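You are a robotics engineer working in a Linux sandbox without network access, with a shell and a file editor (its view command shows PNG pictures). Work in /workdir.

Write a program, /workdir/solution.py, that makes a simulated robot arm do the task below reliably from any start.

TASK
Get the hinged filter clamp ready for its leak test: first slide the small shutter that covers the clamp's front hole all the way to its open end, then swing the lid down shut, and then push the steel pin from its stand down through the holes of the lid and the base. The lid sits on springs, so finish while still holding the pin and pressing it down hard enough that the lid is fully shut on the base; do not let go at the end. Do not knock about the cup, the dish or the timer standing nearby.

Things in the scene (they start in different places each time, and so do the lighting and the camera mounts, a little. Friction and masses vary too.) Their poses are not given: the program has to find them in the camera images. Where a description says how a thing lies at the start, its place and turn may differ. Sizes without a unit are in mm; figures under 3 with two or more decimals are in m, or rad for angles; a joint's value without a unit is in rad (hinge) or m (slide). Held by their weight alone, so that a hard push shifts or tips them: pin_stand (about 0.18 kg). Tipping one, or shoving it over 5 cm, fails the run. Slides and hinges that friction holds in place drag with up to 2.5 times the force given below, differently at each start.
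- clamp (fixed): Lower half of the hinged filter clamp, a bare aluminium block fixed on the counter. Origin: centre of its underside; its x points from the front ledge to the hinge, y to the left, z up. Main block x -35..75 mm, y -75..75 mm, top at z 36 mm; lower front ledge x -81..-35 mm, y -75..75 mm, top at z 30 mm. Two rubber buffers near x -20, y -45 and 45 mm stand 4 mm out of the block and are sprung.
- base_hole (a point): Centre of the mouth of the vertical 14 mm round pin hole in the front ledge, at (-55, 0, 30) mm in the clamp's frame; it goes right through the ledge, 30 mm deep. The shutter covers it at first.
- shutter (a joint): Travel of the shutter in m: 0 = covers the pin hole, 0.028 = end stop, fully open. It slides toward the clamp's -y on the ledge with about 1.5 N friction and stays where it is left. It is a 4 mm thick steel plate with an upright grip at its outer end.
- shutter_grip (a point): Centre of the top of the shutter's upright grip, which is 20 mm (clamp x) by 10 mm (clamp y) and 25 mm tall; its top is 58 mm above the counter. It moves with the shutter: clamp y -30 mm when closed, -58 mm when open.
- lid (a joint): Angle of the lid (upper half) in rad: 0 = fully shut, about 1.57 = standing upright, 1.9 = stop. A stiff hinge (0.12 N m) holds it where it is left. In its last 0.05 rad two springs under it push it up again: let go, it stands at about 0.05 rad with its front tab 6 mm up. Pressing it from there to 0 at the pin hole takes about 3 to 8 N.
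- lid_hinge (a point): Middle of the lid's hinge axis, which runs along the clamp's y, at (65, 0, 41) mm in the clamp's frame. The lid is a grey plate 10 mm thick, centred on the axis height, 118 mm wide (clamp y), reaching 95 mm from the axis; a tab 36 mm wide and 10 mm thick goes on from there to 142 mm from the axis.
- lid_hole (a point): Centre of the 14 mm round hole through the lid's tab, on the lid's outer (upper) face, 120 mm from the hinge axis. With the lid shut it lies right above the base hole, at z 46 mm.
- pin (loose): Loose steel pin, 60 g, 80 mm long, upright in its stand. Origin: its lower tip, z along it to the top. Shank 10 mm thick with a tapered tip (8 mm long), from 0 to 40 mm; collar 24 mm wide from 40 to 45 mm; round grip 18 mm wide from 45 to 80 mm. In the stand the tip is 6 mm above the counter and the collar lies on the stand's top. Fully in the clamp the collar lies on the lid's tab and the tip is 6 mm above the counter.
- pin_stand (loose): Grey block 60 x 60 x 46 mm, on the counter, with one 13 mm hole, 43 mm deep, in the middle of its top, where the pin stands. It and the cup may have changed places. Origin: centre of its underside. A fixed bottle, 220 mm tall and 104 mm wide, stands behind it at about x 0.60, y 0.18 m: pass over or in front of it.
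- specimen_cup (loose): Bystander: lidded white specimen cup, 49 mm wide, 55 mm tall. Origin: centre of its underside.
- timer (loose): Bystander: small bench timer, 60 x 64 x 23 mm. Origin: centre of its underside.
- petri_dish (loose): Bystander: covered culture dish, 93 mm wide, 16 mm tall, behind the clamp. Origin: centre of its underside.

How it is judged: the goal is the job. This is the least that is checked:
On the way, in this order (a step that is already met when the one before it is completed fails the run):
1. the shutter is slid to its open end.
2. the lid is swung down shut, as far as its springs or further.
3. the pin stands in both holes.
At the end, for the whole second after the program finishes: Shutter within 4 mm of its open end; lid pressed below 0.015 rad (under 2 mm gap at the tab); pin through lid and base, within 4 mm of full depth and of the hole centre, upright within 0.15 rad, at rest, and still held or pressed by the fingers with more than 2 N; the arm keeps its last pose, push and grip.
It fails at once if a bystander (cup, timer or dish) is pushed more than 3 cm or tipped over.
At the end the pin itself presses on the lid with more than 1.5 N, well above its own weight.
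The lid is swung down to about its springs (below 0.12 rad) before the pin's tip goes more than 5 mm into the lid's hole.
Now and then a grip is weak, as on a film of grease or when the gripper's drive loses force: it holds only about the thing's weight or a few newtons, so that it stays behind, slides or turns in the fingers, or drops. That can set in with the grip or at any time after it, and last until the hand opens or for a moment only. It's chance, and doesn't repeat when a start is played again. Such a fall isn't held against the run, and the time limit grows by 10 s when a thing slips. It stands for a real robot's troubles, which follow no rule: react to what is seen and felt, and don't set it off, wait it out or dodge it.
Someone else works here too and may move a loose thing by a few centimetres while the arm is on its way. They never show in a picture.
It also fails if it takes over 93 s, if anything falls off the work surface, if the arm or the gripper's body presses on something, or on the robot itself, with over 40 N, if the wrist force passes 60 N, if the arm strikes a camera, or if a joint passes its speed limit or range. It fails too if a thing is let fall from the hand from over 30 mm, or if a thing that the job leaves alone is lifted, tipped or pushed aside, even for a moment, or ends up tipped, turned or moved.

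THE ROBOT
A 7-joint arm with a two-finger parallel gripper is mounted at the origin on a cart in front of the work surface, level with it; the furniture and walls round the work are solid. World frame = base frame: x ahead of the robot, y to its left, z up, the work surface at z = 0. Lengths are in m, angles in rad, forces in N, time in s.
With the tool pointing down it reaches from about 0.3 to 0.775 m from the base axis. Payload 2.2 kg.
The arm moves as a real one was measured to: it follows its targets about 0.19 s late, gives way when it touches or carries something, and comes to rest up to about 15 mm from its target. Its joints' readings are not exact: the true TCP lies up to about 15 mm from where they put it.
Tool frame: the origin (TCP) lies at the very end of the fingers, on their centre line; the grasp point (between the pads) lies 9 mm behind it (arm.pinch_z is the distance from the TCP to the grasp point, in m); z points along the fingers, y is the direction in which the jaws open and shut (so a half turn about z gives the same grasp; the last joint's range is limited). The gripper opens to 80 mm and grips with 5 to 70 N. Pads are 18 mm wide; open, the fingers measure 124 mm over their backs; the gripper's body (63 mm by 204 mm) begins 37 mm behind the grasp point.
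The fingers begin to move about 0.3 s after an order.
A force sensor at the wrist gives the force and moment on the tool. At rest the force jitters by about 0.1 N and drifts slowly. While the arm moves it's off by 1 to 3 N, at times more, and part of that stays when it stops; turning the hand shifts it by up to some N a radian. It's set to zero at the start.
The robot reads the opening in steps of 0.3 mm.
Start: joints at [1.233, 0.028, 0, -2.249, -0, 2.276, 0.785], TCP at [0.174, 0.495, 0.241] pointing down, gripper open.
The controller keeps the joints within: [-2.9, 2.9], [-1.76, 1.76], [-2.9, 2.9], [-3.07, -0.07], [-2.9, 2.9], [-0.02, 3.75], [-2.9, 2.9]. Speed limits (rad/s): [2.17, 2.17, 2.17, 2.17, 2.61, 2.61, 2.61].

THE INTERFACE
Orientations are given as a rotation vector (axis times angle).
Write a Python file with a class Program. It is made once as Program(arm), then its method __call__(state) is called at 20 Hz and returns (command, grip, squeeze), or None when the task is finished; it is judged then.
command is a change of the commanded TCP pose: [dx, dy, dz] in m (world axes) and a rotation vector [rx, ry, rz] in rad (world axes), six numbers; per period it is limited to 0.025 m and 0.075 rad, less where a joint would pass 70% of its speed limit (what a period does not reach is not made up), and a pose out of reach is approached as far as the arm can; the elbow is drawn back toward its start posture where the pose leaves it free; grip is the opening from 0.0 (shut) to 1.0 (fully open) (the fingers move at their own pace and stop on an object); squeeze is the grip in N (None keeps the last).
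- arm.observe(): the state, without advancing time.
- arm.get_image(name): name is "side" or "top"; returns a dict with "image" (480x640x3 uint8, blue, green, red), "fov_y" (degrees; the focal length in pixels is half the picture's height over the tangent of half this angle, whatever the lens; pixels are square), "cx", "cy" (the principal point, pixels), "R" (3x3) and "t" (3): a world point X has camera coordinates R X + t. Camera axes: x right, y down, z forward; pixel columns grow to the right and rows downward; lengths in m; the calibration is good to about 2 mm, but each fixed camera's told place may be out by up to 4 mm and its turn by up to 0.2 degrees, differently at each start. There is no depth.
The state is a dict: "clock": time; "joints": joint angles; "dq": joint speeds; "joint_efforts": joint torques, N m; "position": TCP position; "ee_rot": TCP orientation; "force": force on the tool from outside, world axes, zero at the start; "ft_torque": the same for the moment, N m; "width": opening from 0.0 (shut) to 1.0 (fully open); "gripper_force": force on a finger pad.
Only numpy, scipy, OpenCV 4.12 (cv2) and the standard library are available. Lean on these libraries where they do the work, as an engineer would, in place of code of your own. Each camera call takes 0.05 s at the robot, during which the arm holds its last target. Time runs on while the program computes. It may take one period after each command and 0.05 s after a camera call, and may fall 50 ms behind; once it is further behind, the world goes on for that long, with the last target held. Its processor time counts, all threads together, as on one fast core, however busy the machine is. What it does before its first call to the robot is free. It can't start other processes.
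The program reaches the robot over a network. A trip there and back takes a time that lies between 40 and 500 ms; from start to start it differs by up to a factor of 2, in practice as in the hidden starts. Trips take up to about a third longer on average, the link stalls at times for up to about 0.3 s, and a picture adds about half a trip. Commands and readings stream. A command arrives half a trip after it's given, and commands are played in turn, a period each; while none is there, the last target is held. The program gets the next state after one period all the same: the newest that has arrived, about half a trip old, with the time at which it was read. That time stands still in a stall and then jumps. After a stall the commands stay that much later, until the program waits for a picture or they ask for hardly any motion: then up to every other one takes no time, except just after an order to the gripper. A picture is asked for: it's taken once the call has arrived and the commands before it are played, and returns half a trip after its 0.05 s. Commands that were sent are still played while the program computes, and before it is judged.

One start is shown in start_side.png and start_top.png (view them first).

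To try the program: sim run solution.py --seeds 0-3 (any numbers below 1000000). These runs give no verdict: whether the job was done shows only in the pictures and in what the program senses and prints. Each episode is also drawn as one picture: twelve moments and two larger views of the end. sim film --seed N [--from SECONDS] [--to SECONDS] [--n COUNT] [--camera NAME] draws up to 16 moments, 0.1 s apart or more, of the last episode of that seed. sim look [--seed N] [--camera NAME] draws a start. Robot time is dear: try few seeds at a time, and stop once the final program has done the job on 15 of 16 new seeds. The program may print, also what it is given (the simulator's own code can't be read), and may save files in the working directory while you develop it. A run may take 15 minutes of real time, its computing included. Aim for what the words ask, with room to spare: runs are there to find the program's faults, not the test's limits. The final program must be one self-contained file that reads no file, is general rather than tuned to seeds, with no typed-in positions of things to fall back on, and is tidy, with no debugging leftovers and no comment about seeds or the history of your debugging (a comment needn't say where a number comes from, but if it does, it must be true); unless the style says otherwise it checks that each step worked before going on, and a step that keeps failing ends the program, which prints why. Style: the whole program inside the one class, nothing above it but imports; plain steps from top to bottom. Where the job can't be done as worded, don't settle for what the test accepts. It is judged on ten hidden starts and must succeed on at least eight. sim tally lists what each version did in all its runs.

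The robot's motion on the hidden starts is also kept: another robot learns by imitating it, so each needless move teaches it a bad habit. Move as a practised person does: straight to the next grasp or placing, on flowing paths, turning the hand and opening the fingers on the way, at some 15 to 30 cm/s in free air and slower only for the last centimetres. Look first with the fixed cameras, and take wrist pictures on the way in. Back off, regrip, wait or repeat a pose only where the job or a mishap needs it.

View /workdir/start_side.png

View /workdir/start_top.png

```bash
cd /workdir; ls -la; sim --help; sim run --help; sim look --help; sim film --help; nproc; python3 -V
```

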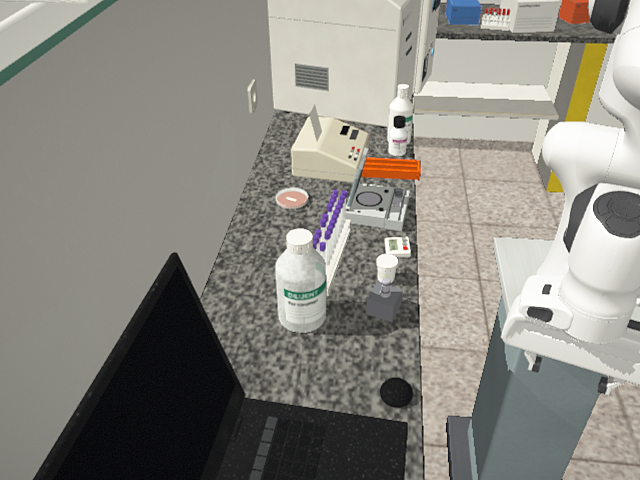

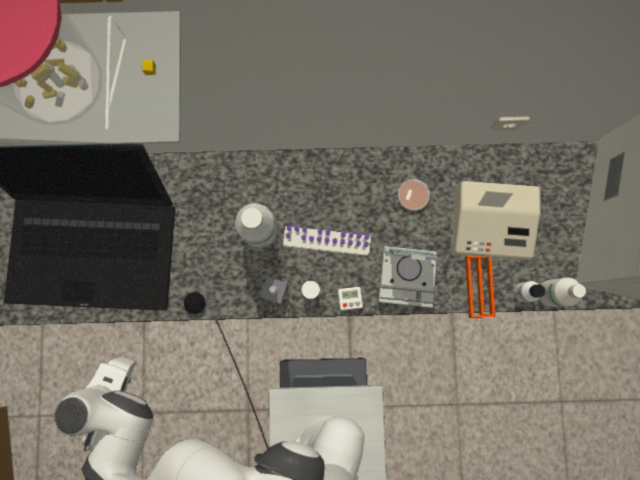

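```text
total 900
drwxr-xr-x  3 agent agent   4096 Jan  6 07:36 .
drwxr-xr-x 23 root  root    4096 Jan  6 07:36 ..
drwxr-xr-x  2 agent agent   4096 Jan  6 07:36 pics
-rw-r--r--  1 agent agent 470439 Jan  1  1970 start_side.png
-rw-r--r--  1 agent agent 437976 Jan  1  1970 start_top.png
usage: sim [-h] {run,look,film,tally} ...

positional arguments:
  {run,look,film,tally}

options:
  -h, --help            show this help message and exit
usage: sim run [-h] [--seeds SEEDS] [--film] program

positional arguments:
  program

options:
  -h, --help     show this help message and exit
  --seeds SEEDS
  --film
usage: sim look [-h] [--seed SEED] [--camera CAMERA]

options:
  -h, --help       show this help message and exit
  --seed SEED
  --camera CAMERA
usage: sim film [-h] [--seed SEED] [--from START] [--to STOP] [--n N]
                [--camera CAMERA]

options:
  -h, --help       show this help message and exit
  --seed SEED
  --from START
  --to STOP
  --n N
  --camera CAMERA
4
Python 3.13.15
```

```bash
cd /workdir; mkdir -p data; cat > cap.py <<'E'
import numpy as np, pickle, os, time
class Program:
    def __init__(s, arm):
        s.arm=arm
        print([a for a in dir(arm) if not a.startswith('_')], arm.pinch_z)
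    def __call__(s, st):
        d={'st':st}
        for n in ('top','side'):
            d[n]=s.arm.get_image(n)
            print(n,{k:v for k,v in d[n].items() if k!='image'}, s.arm.observe()['clock'])
        d['top2']=s.arm.get_image('top')
        print(st)
        k=len(os.listdir('data'))
        pickle.dump(d,open('data/c%d.pkl'%int(time.time()*1000),'wb'))
        return None
E
time sim run cap.py --seeds 0; ls data pics; sim look --seed 1; sim tally
```

```text
seed 0: ran (1.8 s)
  peaks (forces smoothed over 0.04 s; joint_speed as a share of its limit): {'wrist_N': 0.04, 'joint_speed': 0.0}
  printed:
    ['PlanningError', 'get_image', 'observe', 'pinch_z'] 0.0088
    top {'fov_y': 44.042421441710054, 'cx': 315.0188257156698, 'cy': 230.81473229958644, 'R': array([[ 0.00405312, -0.99998987,  0.00195575],
           [-0.98965247, -0.00429172, -0.14342099],
           [ 0.14342793, -0.00135421, -0.98965984]]), 't': array([0.03398787, 0.59310838, 1.64349881])} 0.1333
    side {'fov_y': 44.800290894959396, 'cx': 316.23935480231466, 'cy': 232.0538963662739, 'R': array([[-0.9924709 , -0.12187673, -0.01214822],
           [-0.0614059 ,  0.58094241, -0.81162506],
           [ 0.10597563, -0.80476828, -0.58405238]]), 't': array([0.5619205 , 0.12653471, 1.34546631])} 0.2667
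    {'clock': 0.0, 'joints': array([ 1.23289664e+00,  2.66316709e-02, -1.25991321e-03, -2.24812986e+00,
           -4.61163263e-07,  2.27646389e+00,  7.85406357e-01]), 'dq': array([-2.82447661e-03, -8.17443012e-04, -2.36026186e-03,  2.55974696e-05,
            1.68278177e-03,  4.10878776e-03,  4.17206200e-04]), 'joint_efforts': array([  0.16154807, -28.88529763,   0.26521253,  20.66208881,
             0.46509285,   2.20206044,  -0.05465008]), 'position': array([0.17479128, 0.49544331, 0.24198725]), 'ee_rot': array([-2.56371229e+00, -1.81410447e+00, -2.21294629e-03]), 'force': array([0., 0., 0.]), 'ft_torque': array([-0.00190081, -0.00122952, -0.00285913]), 'gripper_force': 0.0, 'width': 0.9994285714285716}
1 run
data:
c1799221017310.pkl

pics:
picture: /workdir/pics/look_1.png
version 1, cap.py: 1 runs, on seeds 0; peak wrist force 0 N, highest fall 0 mm, largest shift of a thing to be left alone 0 mm
The program as it stands hasn't run.

real	0m5.561s
user	0m0.033s
sys	0m0.000s
```

```bash
cd /workdir; rm data/*; sed -i '/print/d' cap.py; sim run cap.py --seeds 0-11 | tail -30; ls data pics; cat > v.py <<'E'
import pickle,glob,cv2,numpy as np
D=[pickle.load(open(f,'rb')) for f in sorted(glob.glob('data/c*.pkl'))]
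def proj(c,X):
    f=240/np.tan(np.radians(c['fov_y'])/2); P=np.asarray(X)@c['R'].T+c['t']
    return P[...,:2]/P[...,2:]*f+[c['cx'],c['cy']]
if __name__=='__main__':
  for d in D:
    for n in ('top','side'):
        c=d[n]; print(n,np.round(-c['R'].T@c['t'],3),round(c['fov_y'],2),round(c['cx'],1),round(c['cy'],1))
  cv2.imwrite('pics/a.png',np.vstack([np.hstack([cv2.resize(d['top']['image'][170:330,230:470],None,fx=2.5,fy=2.5,interpolation=cv2.INTER_CUBIC) for d in D[i:i+3]]) for i in (0,3,6,9)]))
  cv2.imwrite('pics/b.png',np.vstack([np.hstack([cv2.resize(d['side']['image'][130:350,290:450],None,fx=3,fy=3,interpolation=cv2.INTER_CUBIC) for d in D[i:i+4]]) for i in (0,4)]))
E
python3 v.py
```

View /workdir/pics/a.png

View /workdir/pics/b.png

```text
seed 0: ran (1.8 s)
  peaks (forces smoothed over 0.04 s; joint_speed as a share of its limit): {'wrist_N': 0.04, 'joint_speed': 0.0}
seed 1: ran (1.83 s)
  peaks (forces smoothed over 0.04 s; joint_speed as a share of its limit): {'wrist_N': 0.04, 'joint_speed': 0.0}
seed 2: ran (1.77 s)
  peaks (forces smoothed over 0.04 s; joint_speed as a share of its limit): {'wrist_N': 0.04, 'joint_speed': 0.0}
seed 3: ran (1.78 s)
  peaks (forces smoothed over 0.04 s; joint_speed as a share of its limit): {'wrist_N': 0.04, 'joint_speed': 0.0}
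seed 4: ran (2.06 s)
  peaks (forces smoothed over 0.04 s; joint_speed as a share of its limit): {'wrist_N': 0.04, 'joint_speed': 0.0}
seed 5: ran (1.78 s)
  peaks (forces smoothed over 0.04 s; joint_speed as a share of its limit): {'wrist_N': 0.04, 'joint_speed': 0.0}
seed 6: ran (1.81 s)
  peaks (forces smoothed over 0.04 s; joint_speed as a share of its limit): {'wrist_N': 0.04, 'joint_speed': 0.0}
seed 7: ran (2.02 s)
  peaks (forces smoothed over 0.04 s; joint_speed as a share of its limit): {'wrist_N': 0.04, 'joint_speed': 0.0}
seed 8: ran (1.94 s)
  peaks (forces smoothed over 0.04 s; joint_speed as a share of its limit): {'wrist_N': 0.04, 'joint_speed': 0.0}
seed 9: ran (1.85 s)
  peaks (forces smoothed over 0.04 s; joint_speed as a share of its limit): {'wrist_N': 0.04, 'joint_speed': 0.0}
seed 10: ran (2.05 s)
  peaks (forces smoothed over 0.04 s; joint_speed as a share of its limit): {'wrist_N': 0.04, 'joint_speed': 0.0}
seed 11: ran (1.82 s)
  peaks (forces smoothed over 0.04 s; joint_speed as a share of its limit): {'wrist_N': 0.04, 'joint_speed': 0.0}
12 run
data:
c1799221029608.pkl
c1799221031524.pkl
c1799221031936.pkl
c1799221031999.pkl
c1799221034157.pkl
c1799221035689.pkl
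c1799221035864.pkl
c1799221036945.pkl
c1799221038580.pkl
c1799221039838.pkl
c1799221039963.pkl
c1799221040743.pkl

pics:
look_1.png
top [0.351 0.039 1.712] 44.04 315.0 230.8
side [0.423 1.078 0.895] 44.8 316.2 232.1
top [0.353 0.027 1.709] 44.04 315.0 230.8
side [0.44  1.083 0.918] 44.8 316.2 232.1
top [0.338 0.021 1.735] 44.04 315.0 230.8
side [0.445 1.077 0.913] 44.8 316.2 232.1
top [0.353 0.02  1.731] 44.04 315.0 230.8
side [0.423 1.073 0.909] 44.8 316.2 232.1
top [0.355 0.026 1.706] 44.04 315.0 230.8
side [0.43  1.085 0.919] 44.8 316.2 232.1
top [0.329 0.026 1.735] 44.04 315.0 230.8
side [0.452 1.073 0.903] 44.8 316.2 232.1
top [0.338 0.007 1.735] 44.04 315.0 230.8
side [0.427 1.071 0.918] 44.8 316.2 232.1
top [0.355 0.037 1.705] 44.04 315.0 230.8
side [0.425 1.058 0.888] 44.8 316.2 232.1
top [0.328 0.034 1.725] 44.04 315.0 230.8
side [0.452 1.087 0.911] 44.8 316.2 232.1
top [0.325 0.02  1.731] 44.04 315.0 230.8
side [0.442 1.057 0.903] 44.8 316.2 232.1
top [0.341 0.024 1.739] 44.04 315.0 230.8
side [0.438 1.096 0.894] 44.8 316.2 232.1
top [0.331 0.025 1.706] 44.04 315.0 230.8
side [0.427 1.075 0.898] 44.8 316.2 232.1
```

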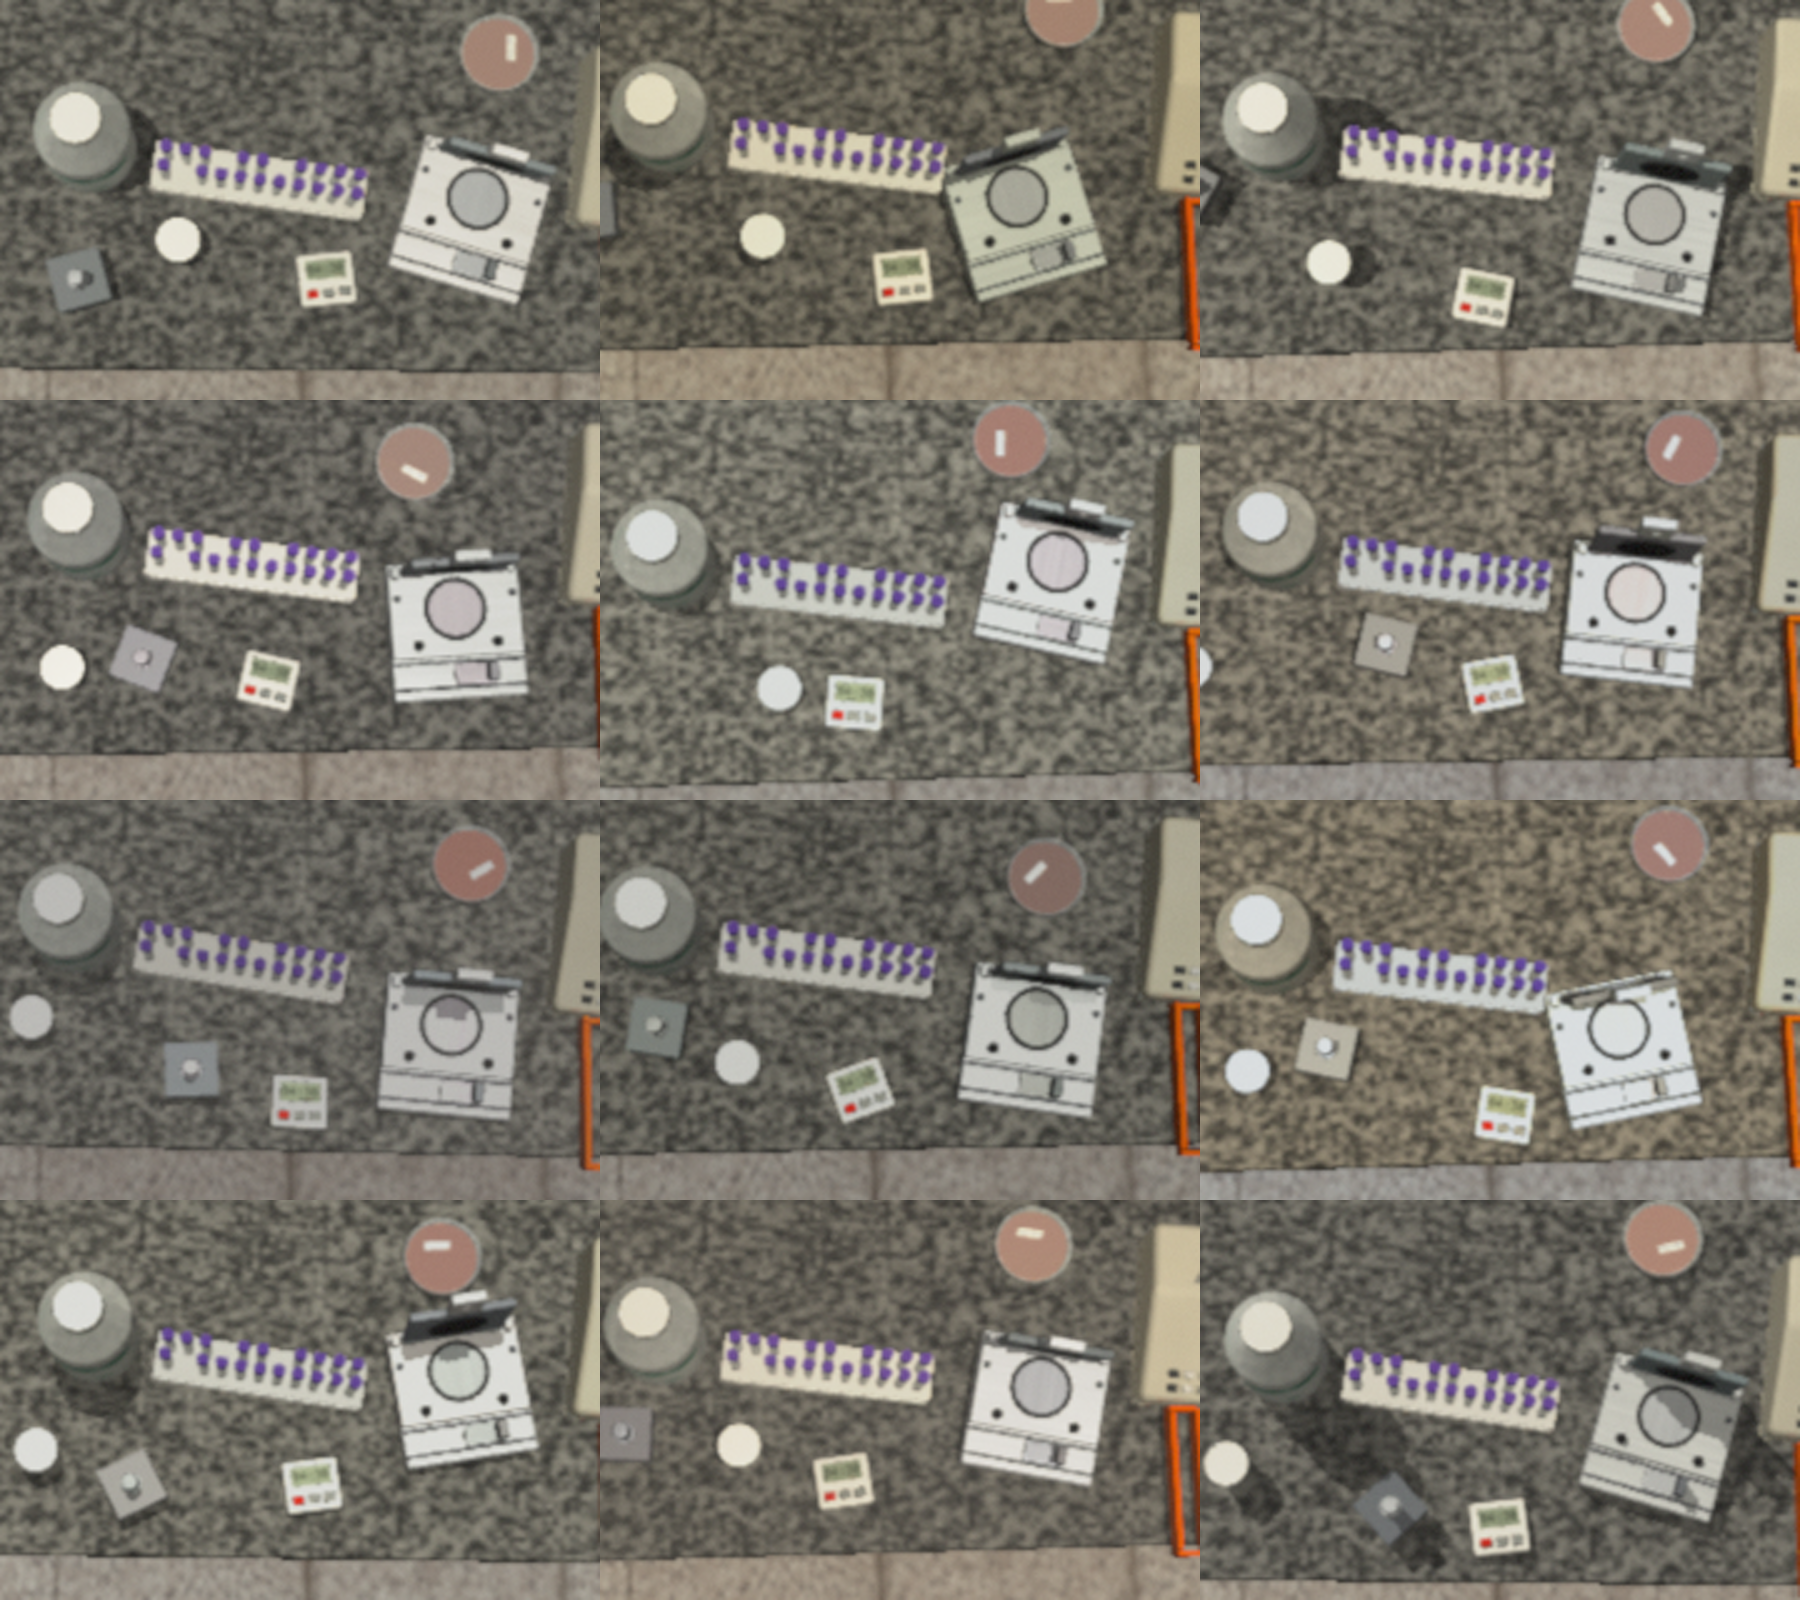

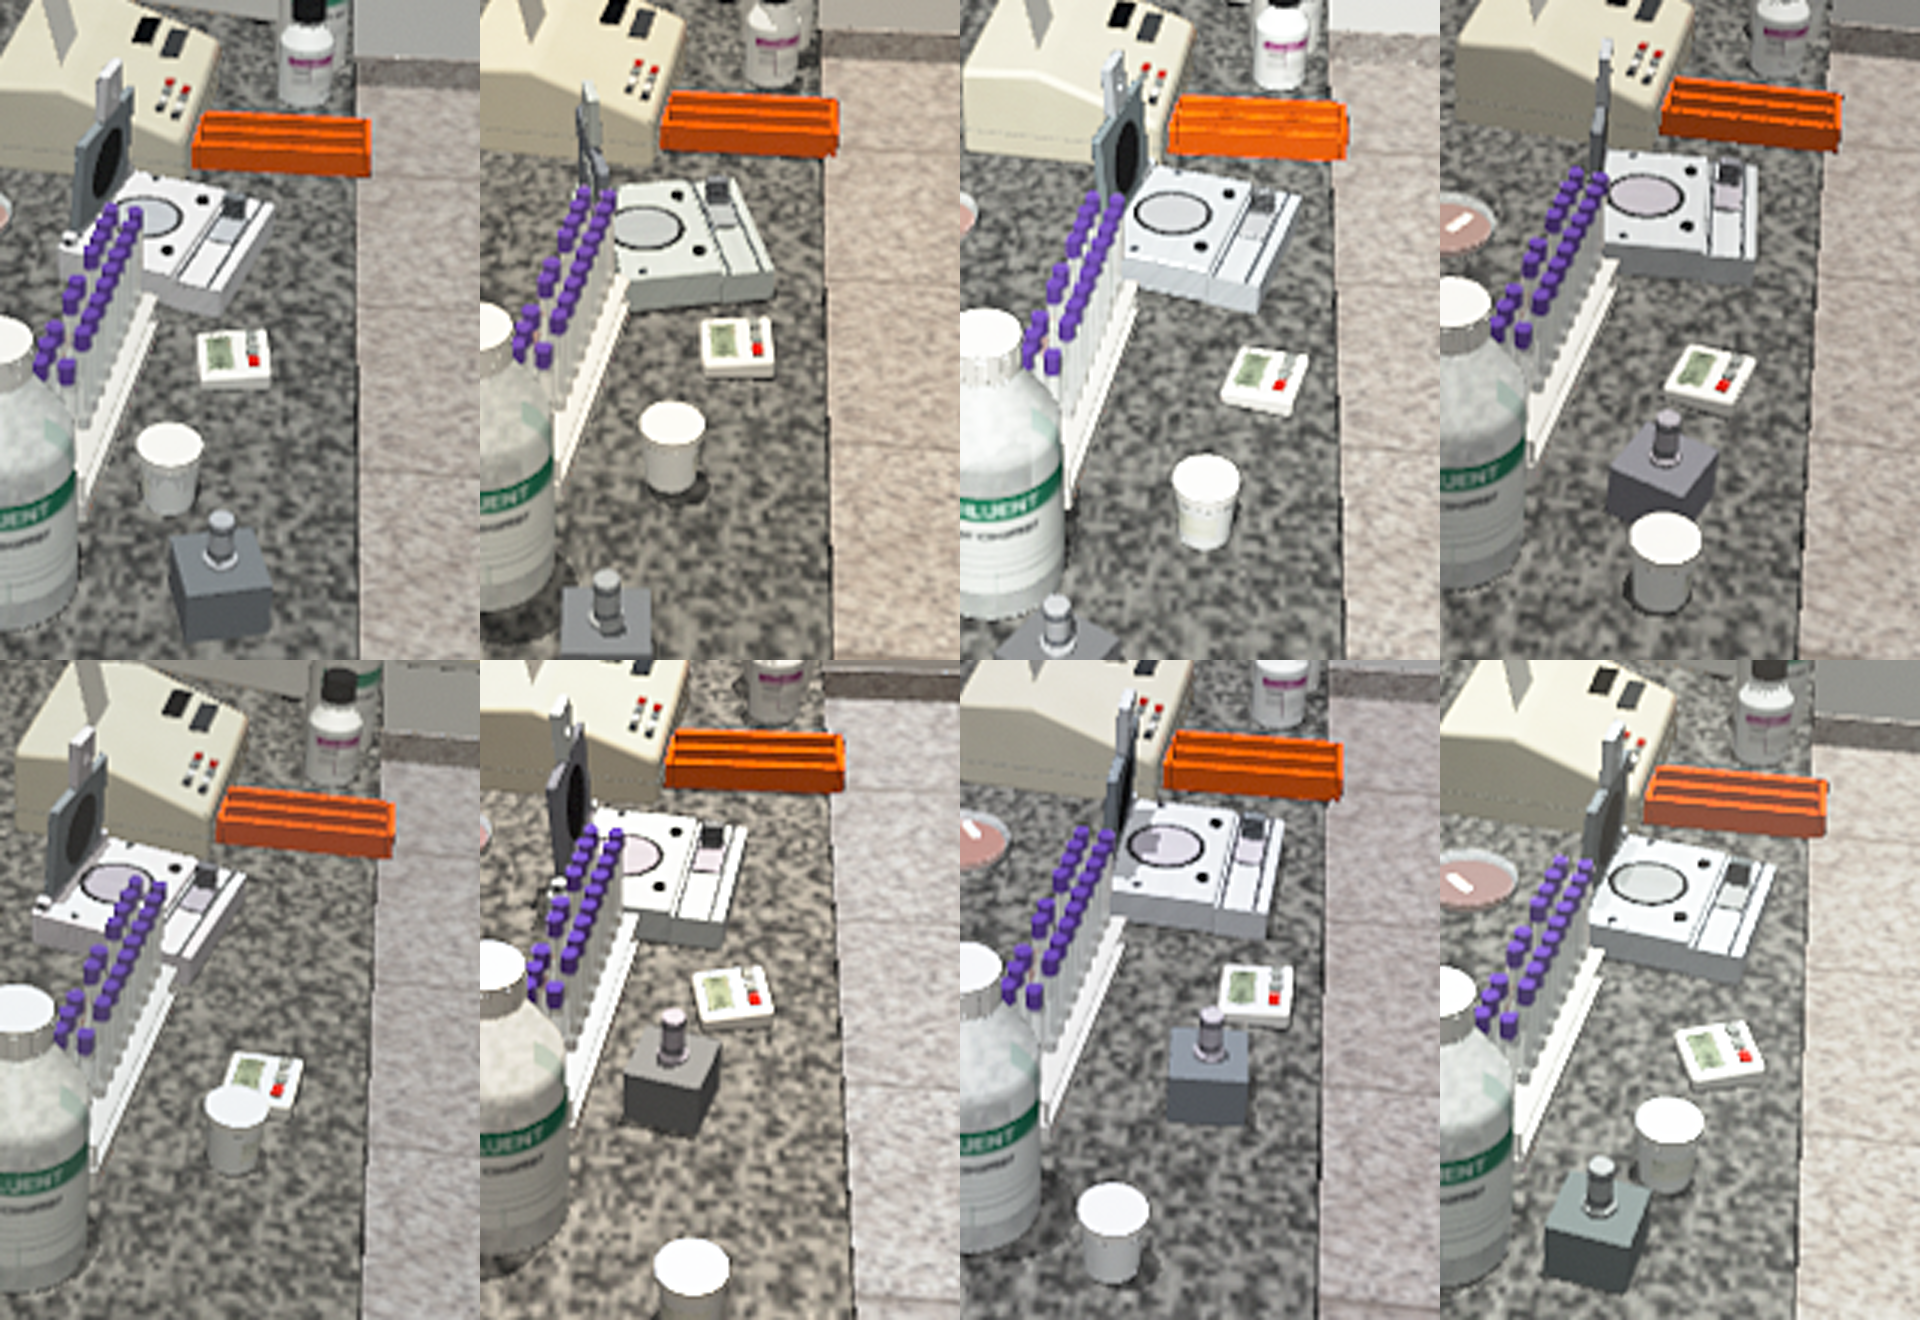

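```bash
cd /workdir; cat > r.py <<'E'
from v import *
from scipy.optimize import least_squares
def samp(c,X,img=None):
    uv=proj(c,X).astype(np.float32)
    return cv2.remap(c['image'] if img is None else img,uv[...,0],uv[...,1],cv2.INTER_CUBIC)
def grid(x,y,z,pose=(0,0,0)):
    X,Y=np.meshgrid(x,y,indexing='ij'); c,s=np.cos(pose[2]),np.sin(pose[2])
    return np.stack([pose[0]+c*X-s*Y,pose[1]+s*X+c*Y,0*X+z],-1)
def tmpl(X,Y):
    T=np.where((X>-.081)&(X<.075)&(abs(Y)<.075),1.,0.25)
    T[abs(np.hypot(X-.015,Y)-.032)<.003]=0.1
    T[np.hypot(X+.02,abs(Y)-.045)<.006]=0
    return T
def find(c):
    g=cv2.cvtColor(c['image'],cv2.COLOR_BGR2GRAY).astype(np.float32)
    xs=np.arange(.25,.8,.002);ys=np.arange(-.55,.2,.002)
    I=samp(c,grid(xs,ys,.036),g);best=(-1,)
    a=np.arange(-.1,.1001,.002)
    for yaw in np.arange(-.6,.6,.02):
        G=grid(a,a,0,(0,0,-yaw));T=cv2.GaussianBlur(tmpl(G[...,0],G[...,1]).astype(np.float32),(0,0),1)
        r=cv2.matchTemplate(I,T,cv2.TM_CCOEFF_NORMED);_,m,_,l=cv2.minMaxLoc(r)
        if m>best[0]:best=(m,xs[l[1]+50],ys[l[0]+50],yaw)
    return best
if __name__=='__main__':
    A=[];B=[]
    a=np.arange(.1,-.1,-.0005)
    for d in D:
        b=find(d['top']);print(np.round(b,3))
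        A.append(samp(d['top'],grid(a,a,.036,b[1:])));B.append(samp(d['side'],grid(a,a,.036,b[1:])))
    m=np.mean(A,0).astype(np.uint8)
    cv2.imwrite('pics/a.png',np.vstack([np.hstack(A[:4]),np.hstack(B[:4]),np.hstack(A[4:7]+[m]),np.hstack(B[4:8])]))
E
python3 r.py
```

View /workdir/pics/a.png

```text
[ 0.745  0.524 -0.258 -0.3  ]
[ 0.679  0.49  -0.218  0.26 ]
[ 0.74   0.47  -0.242 -0.26 ]
[ 0.776  0.488 -0.252  0.06 ]
[ 0.673  0.56  -0.258 -0.26 ]
[ 0.728  0.504 -0.23  -0.12 ]
[ 0.733  0.478 -0.258 -0.08 ]
[ 0.742  0.476 -0.248 -0.16 ]
[ 0.8    0.476 -0.222  0.18 ]
[ 0.71   0.546 -0.246  0.16 ]
[ 0.79   0.512 -0.254 -0.2  ]
[ 0.644  0.506 -0.256 -0.28 ]
```

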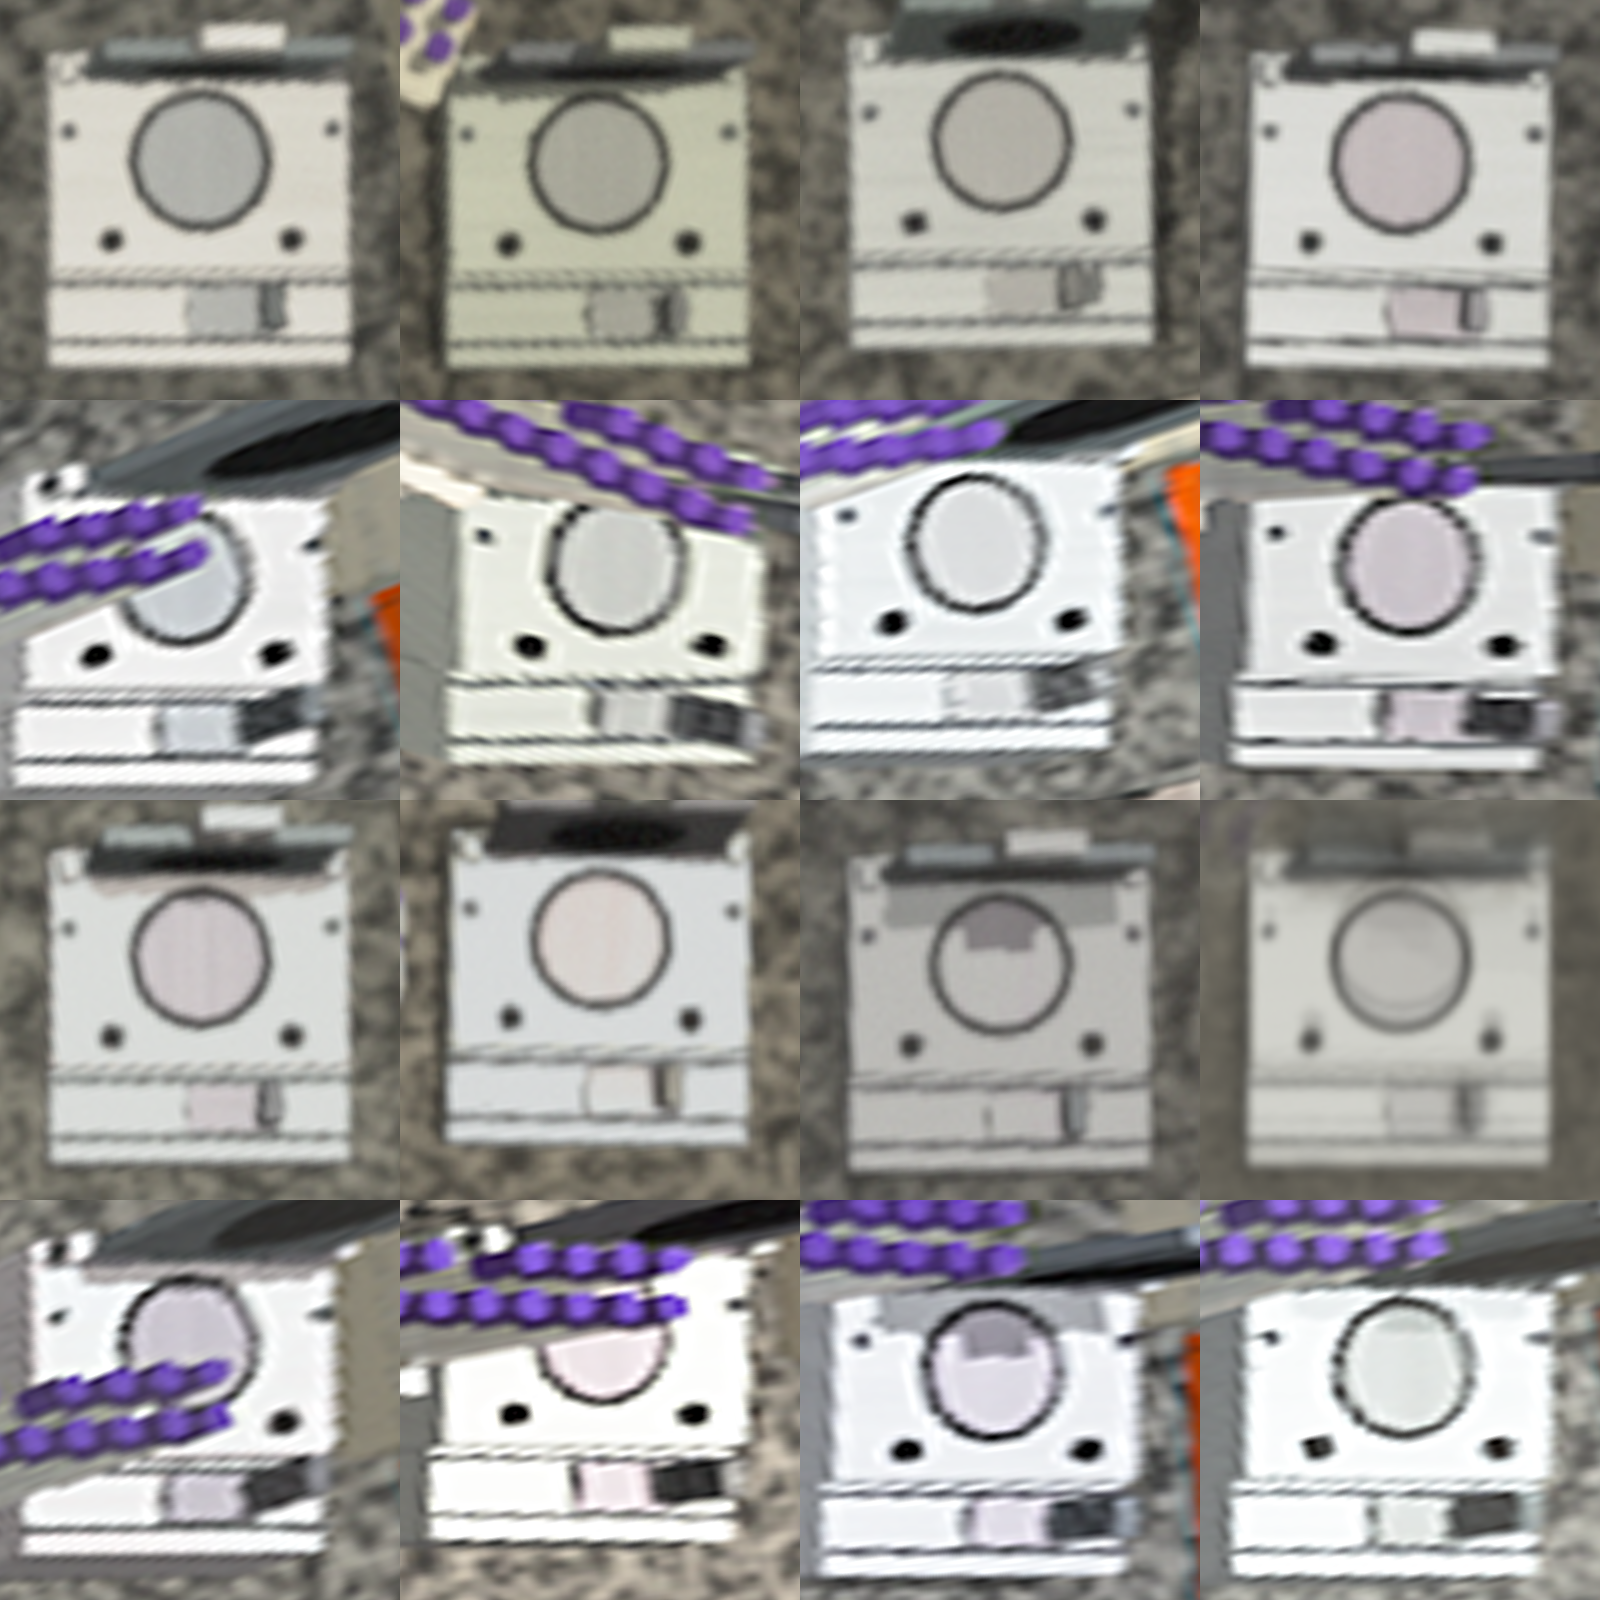

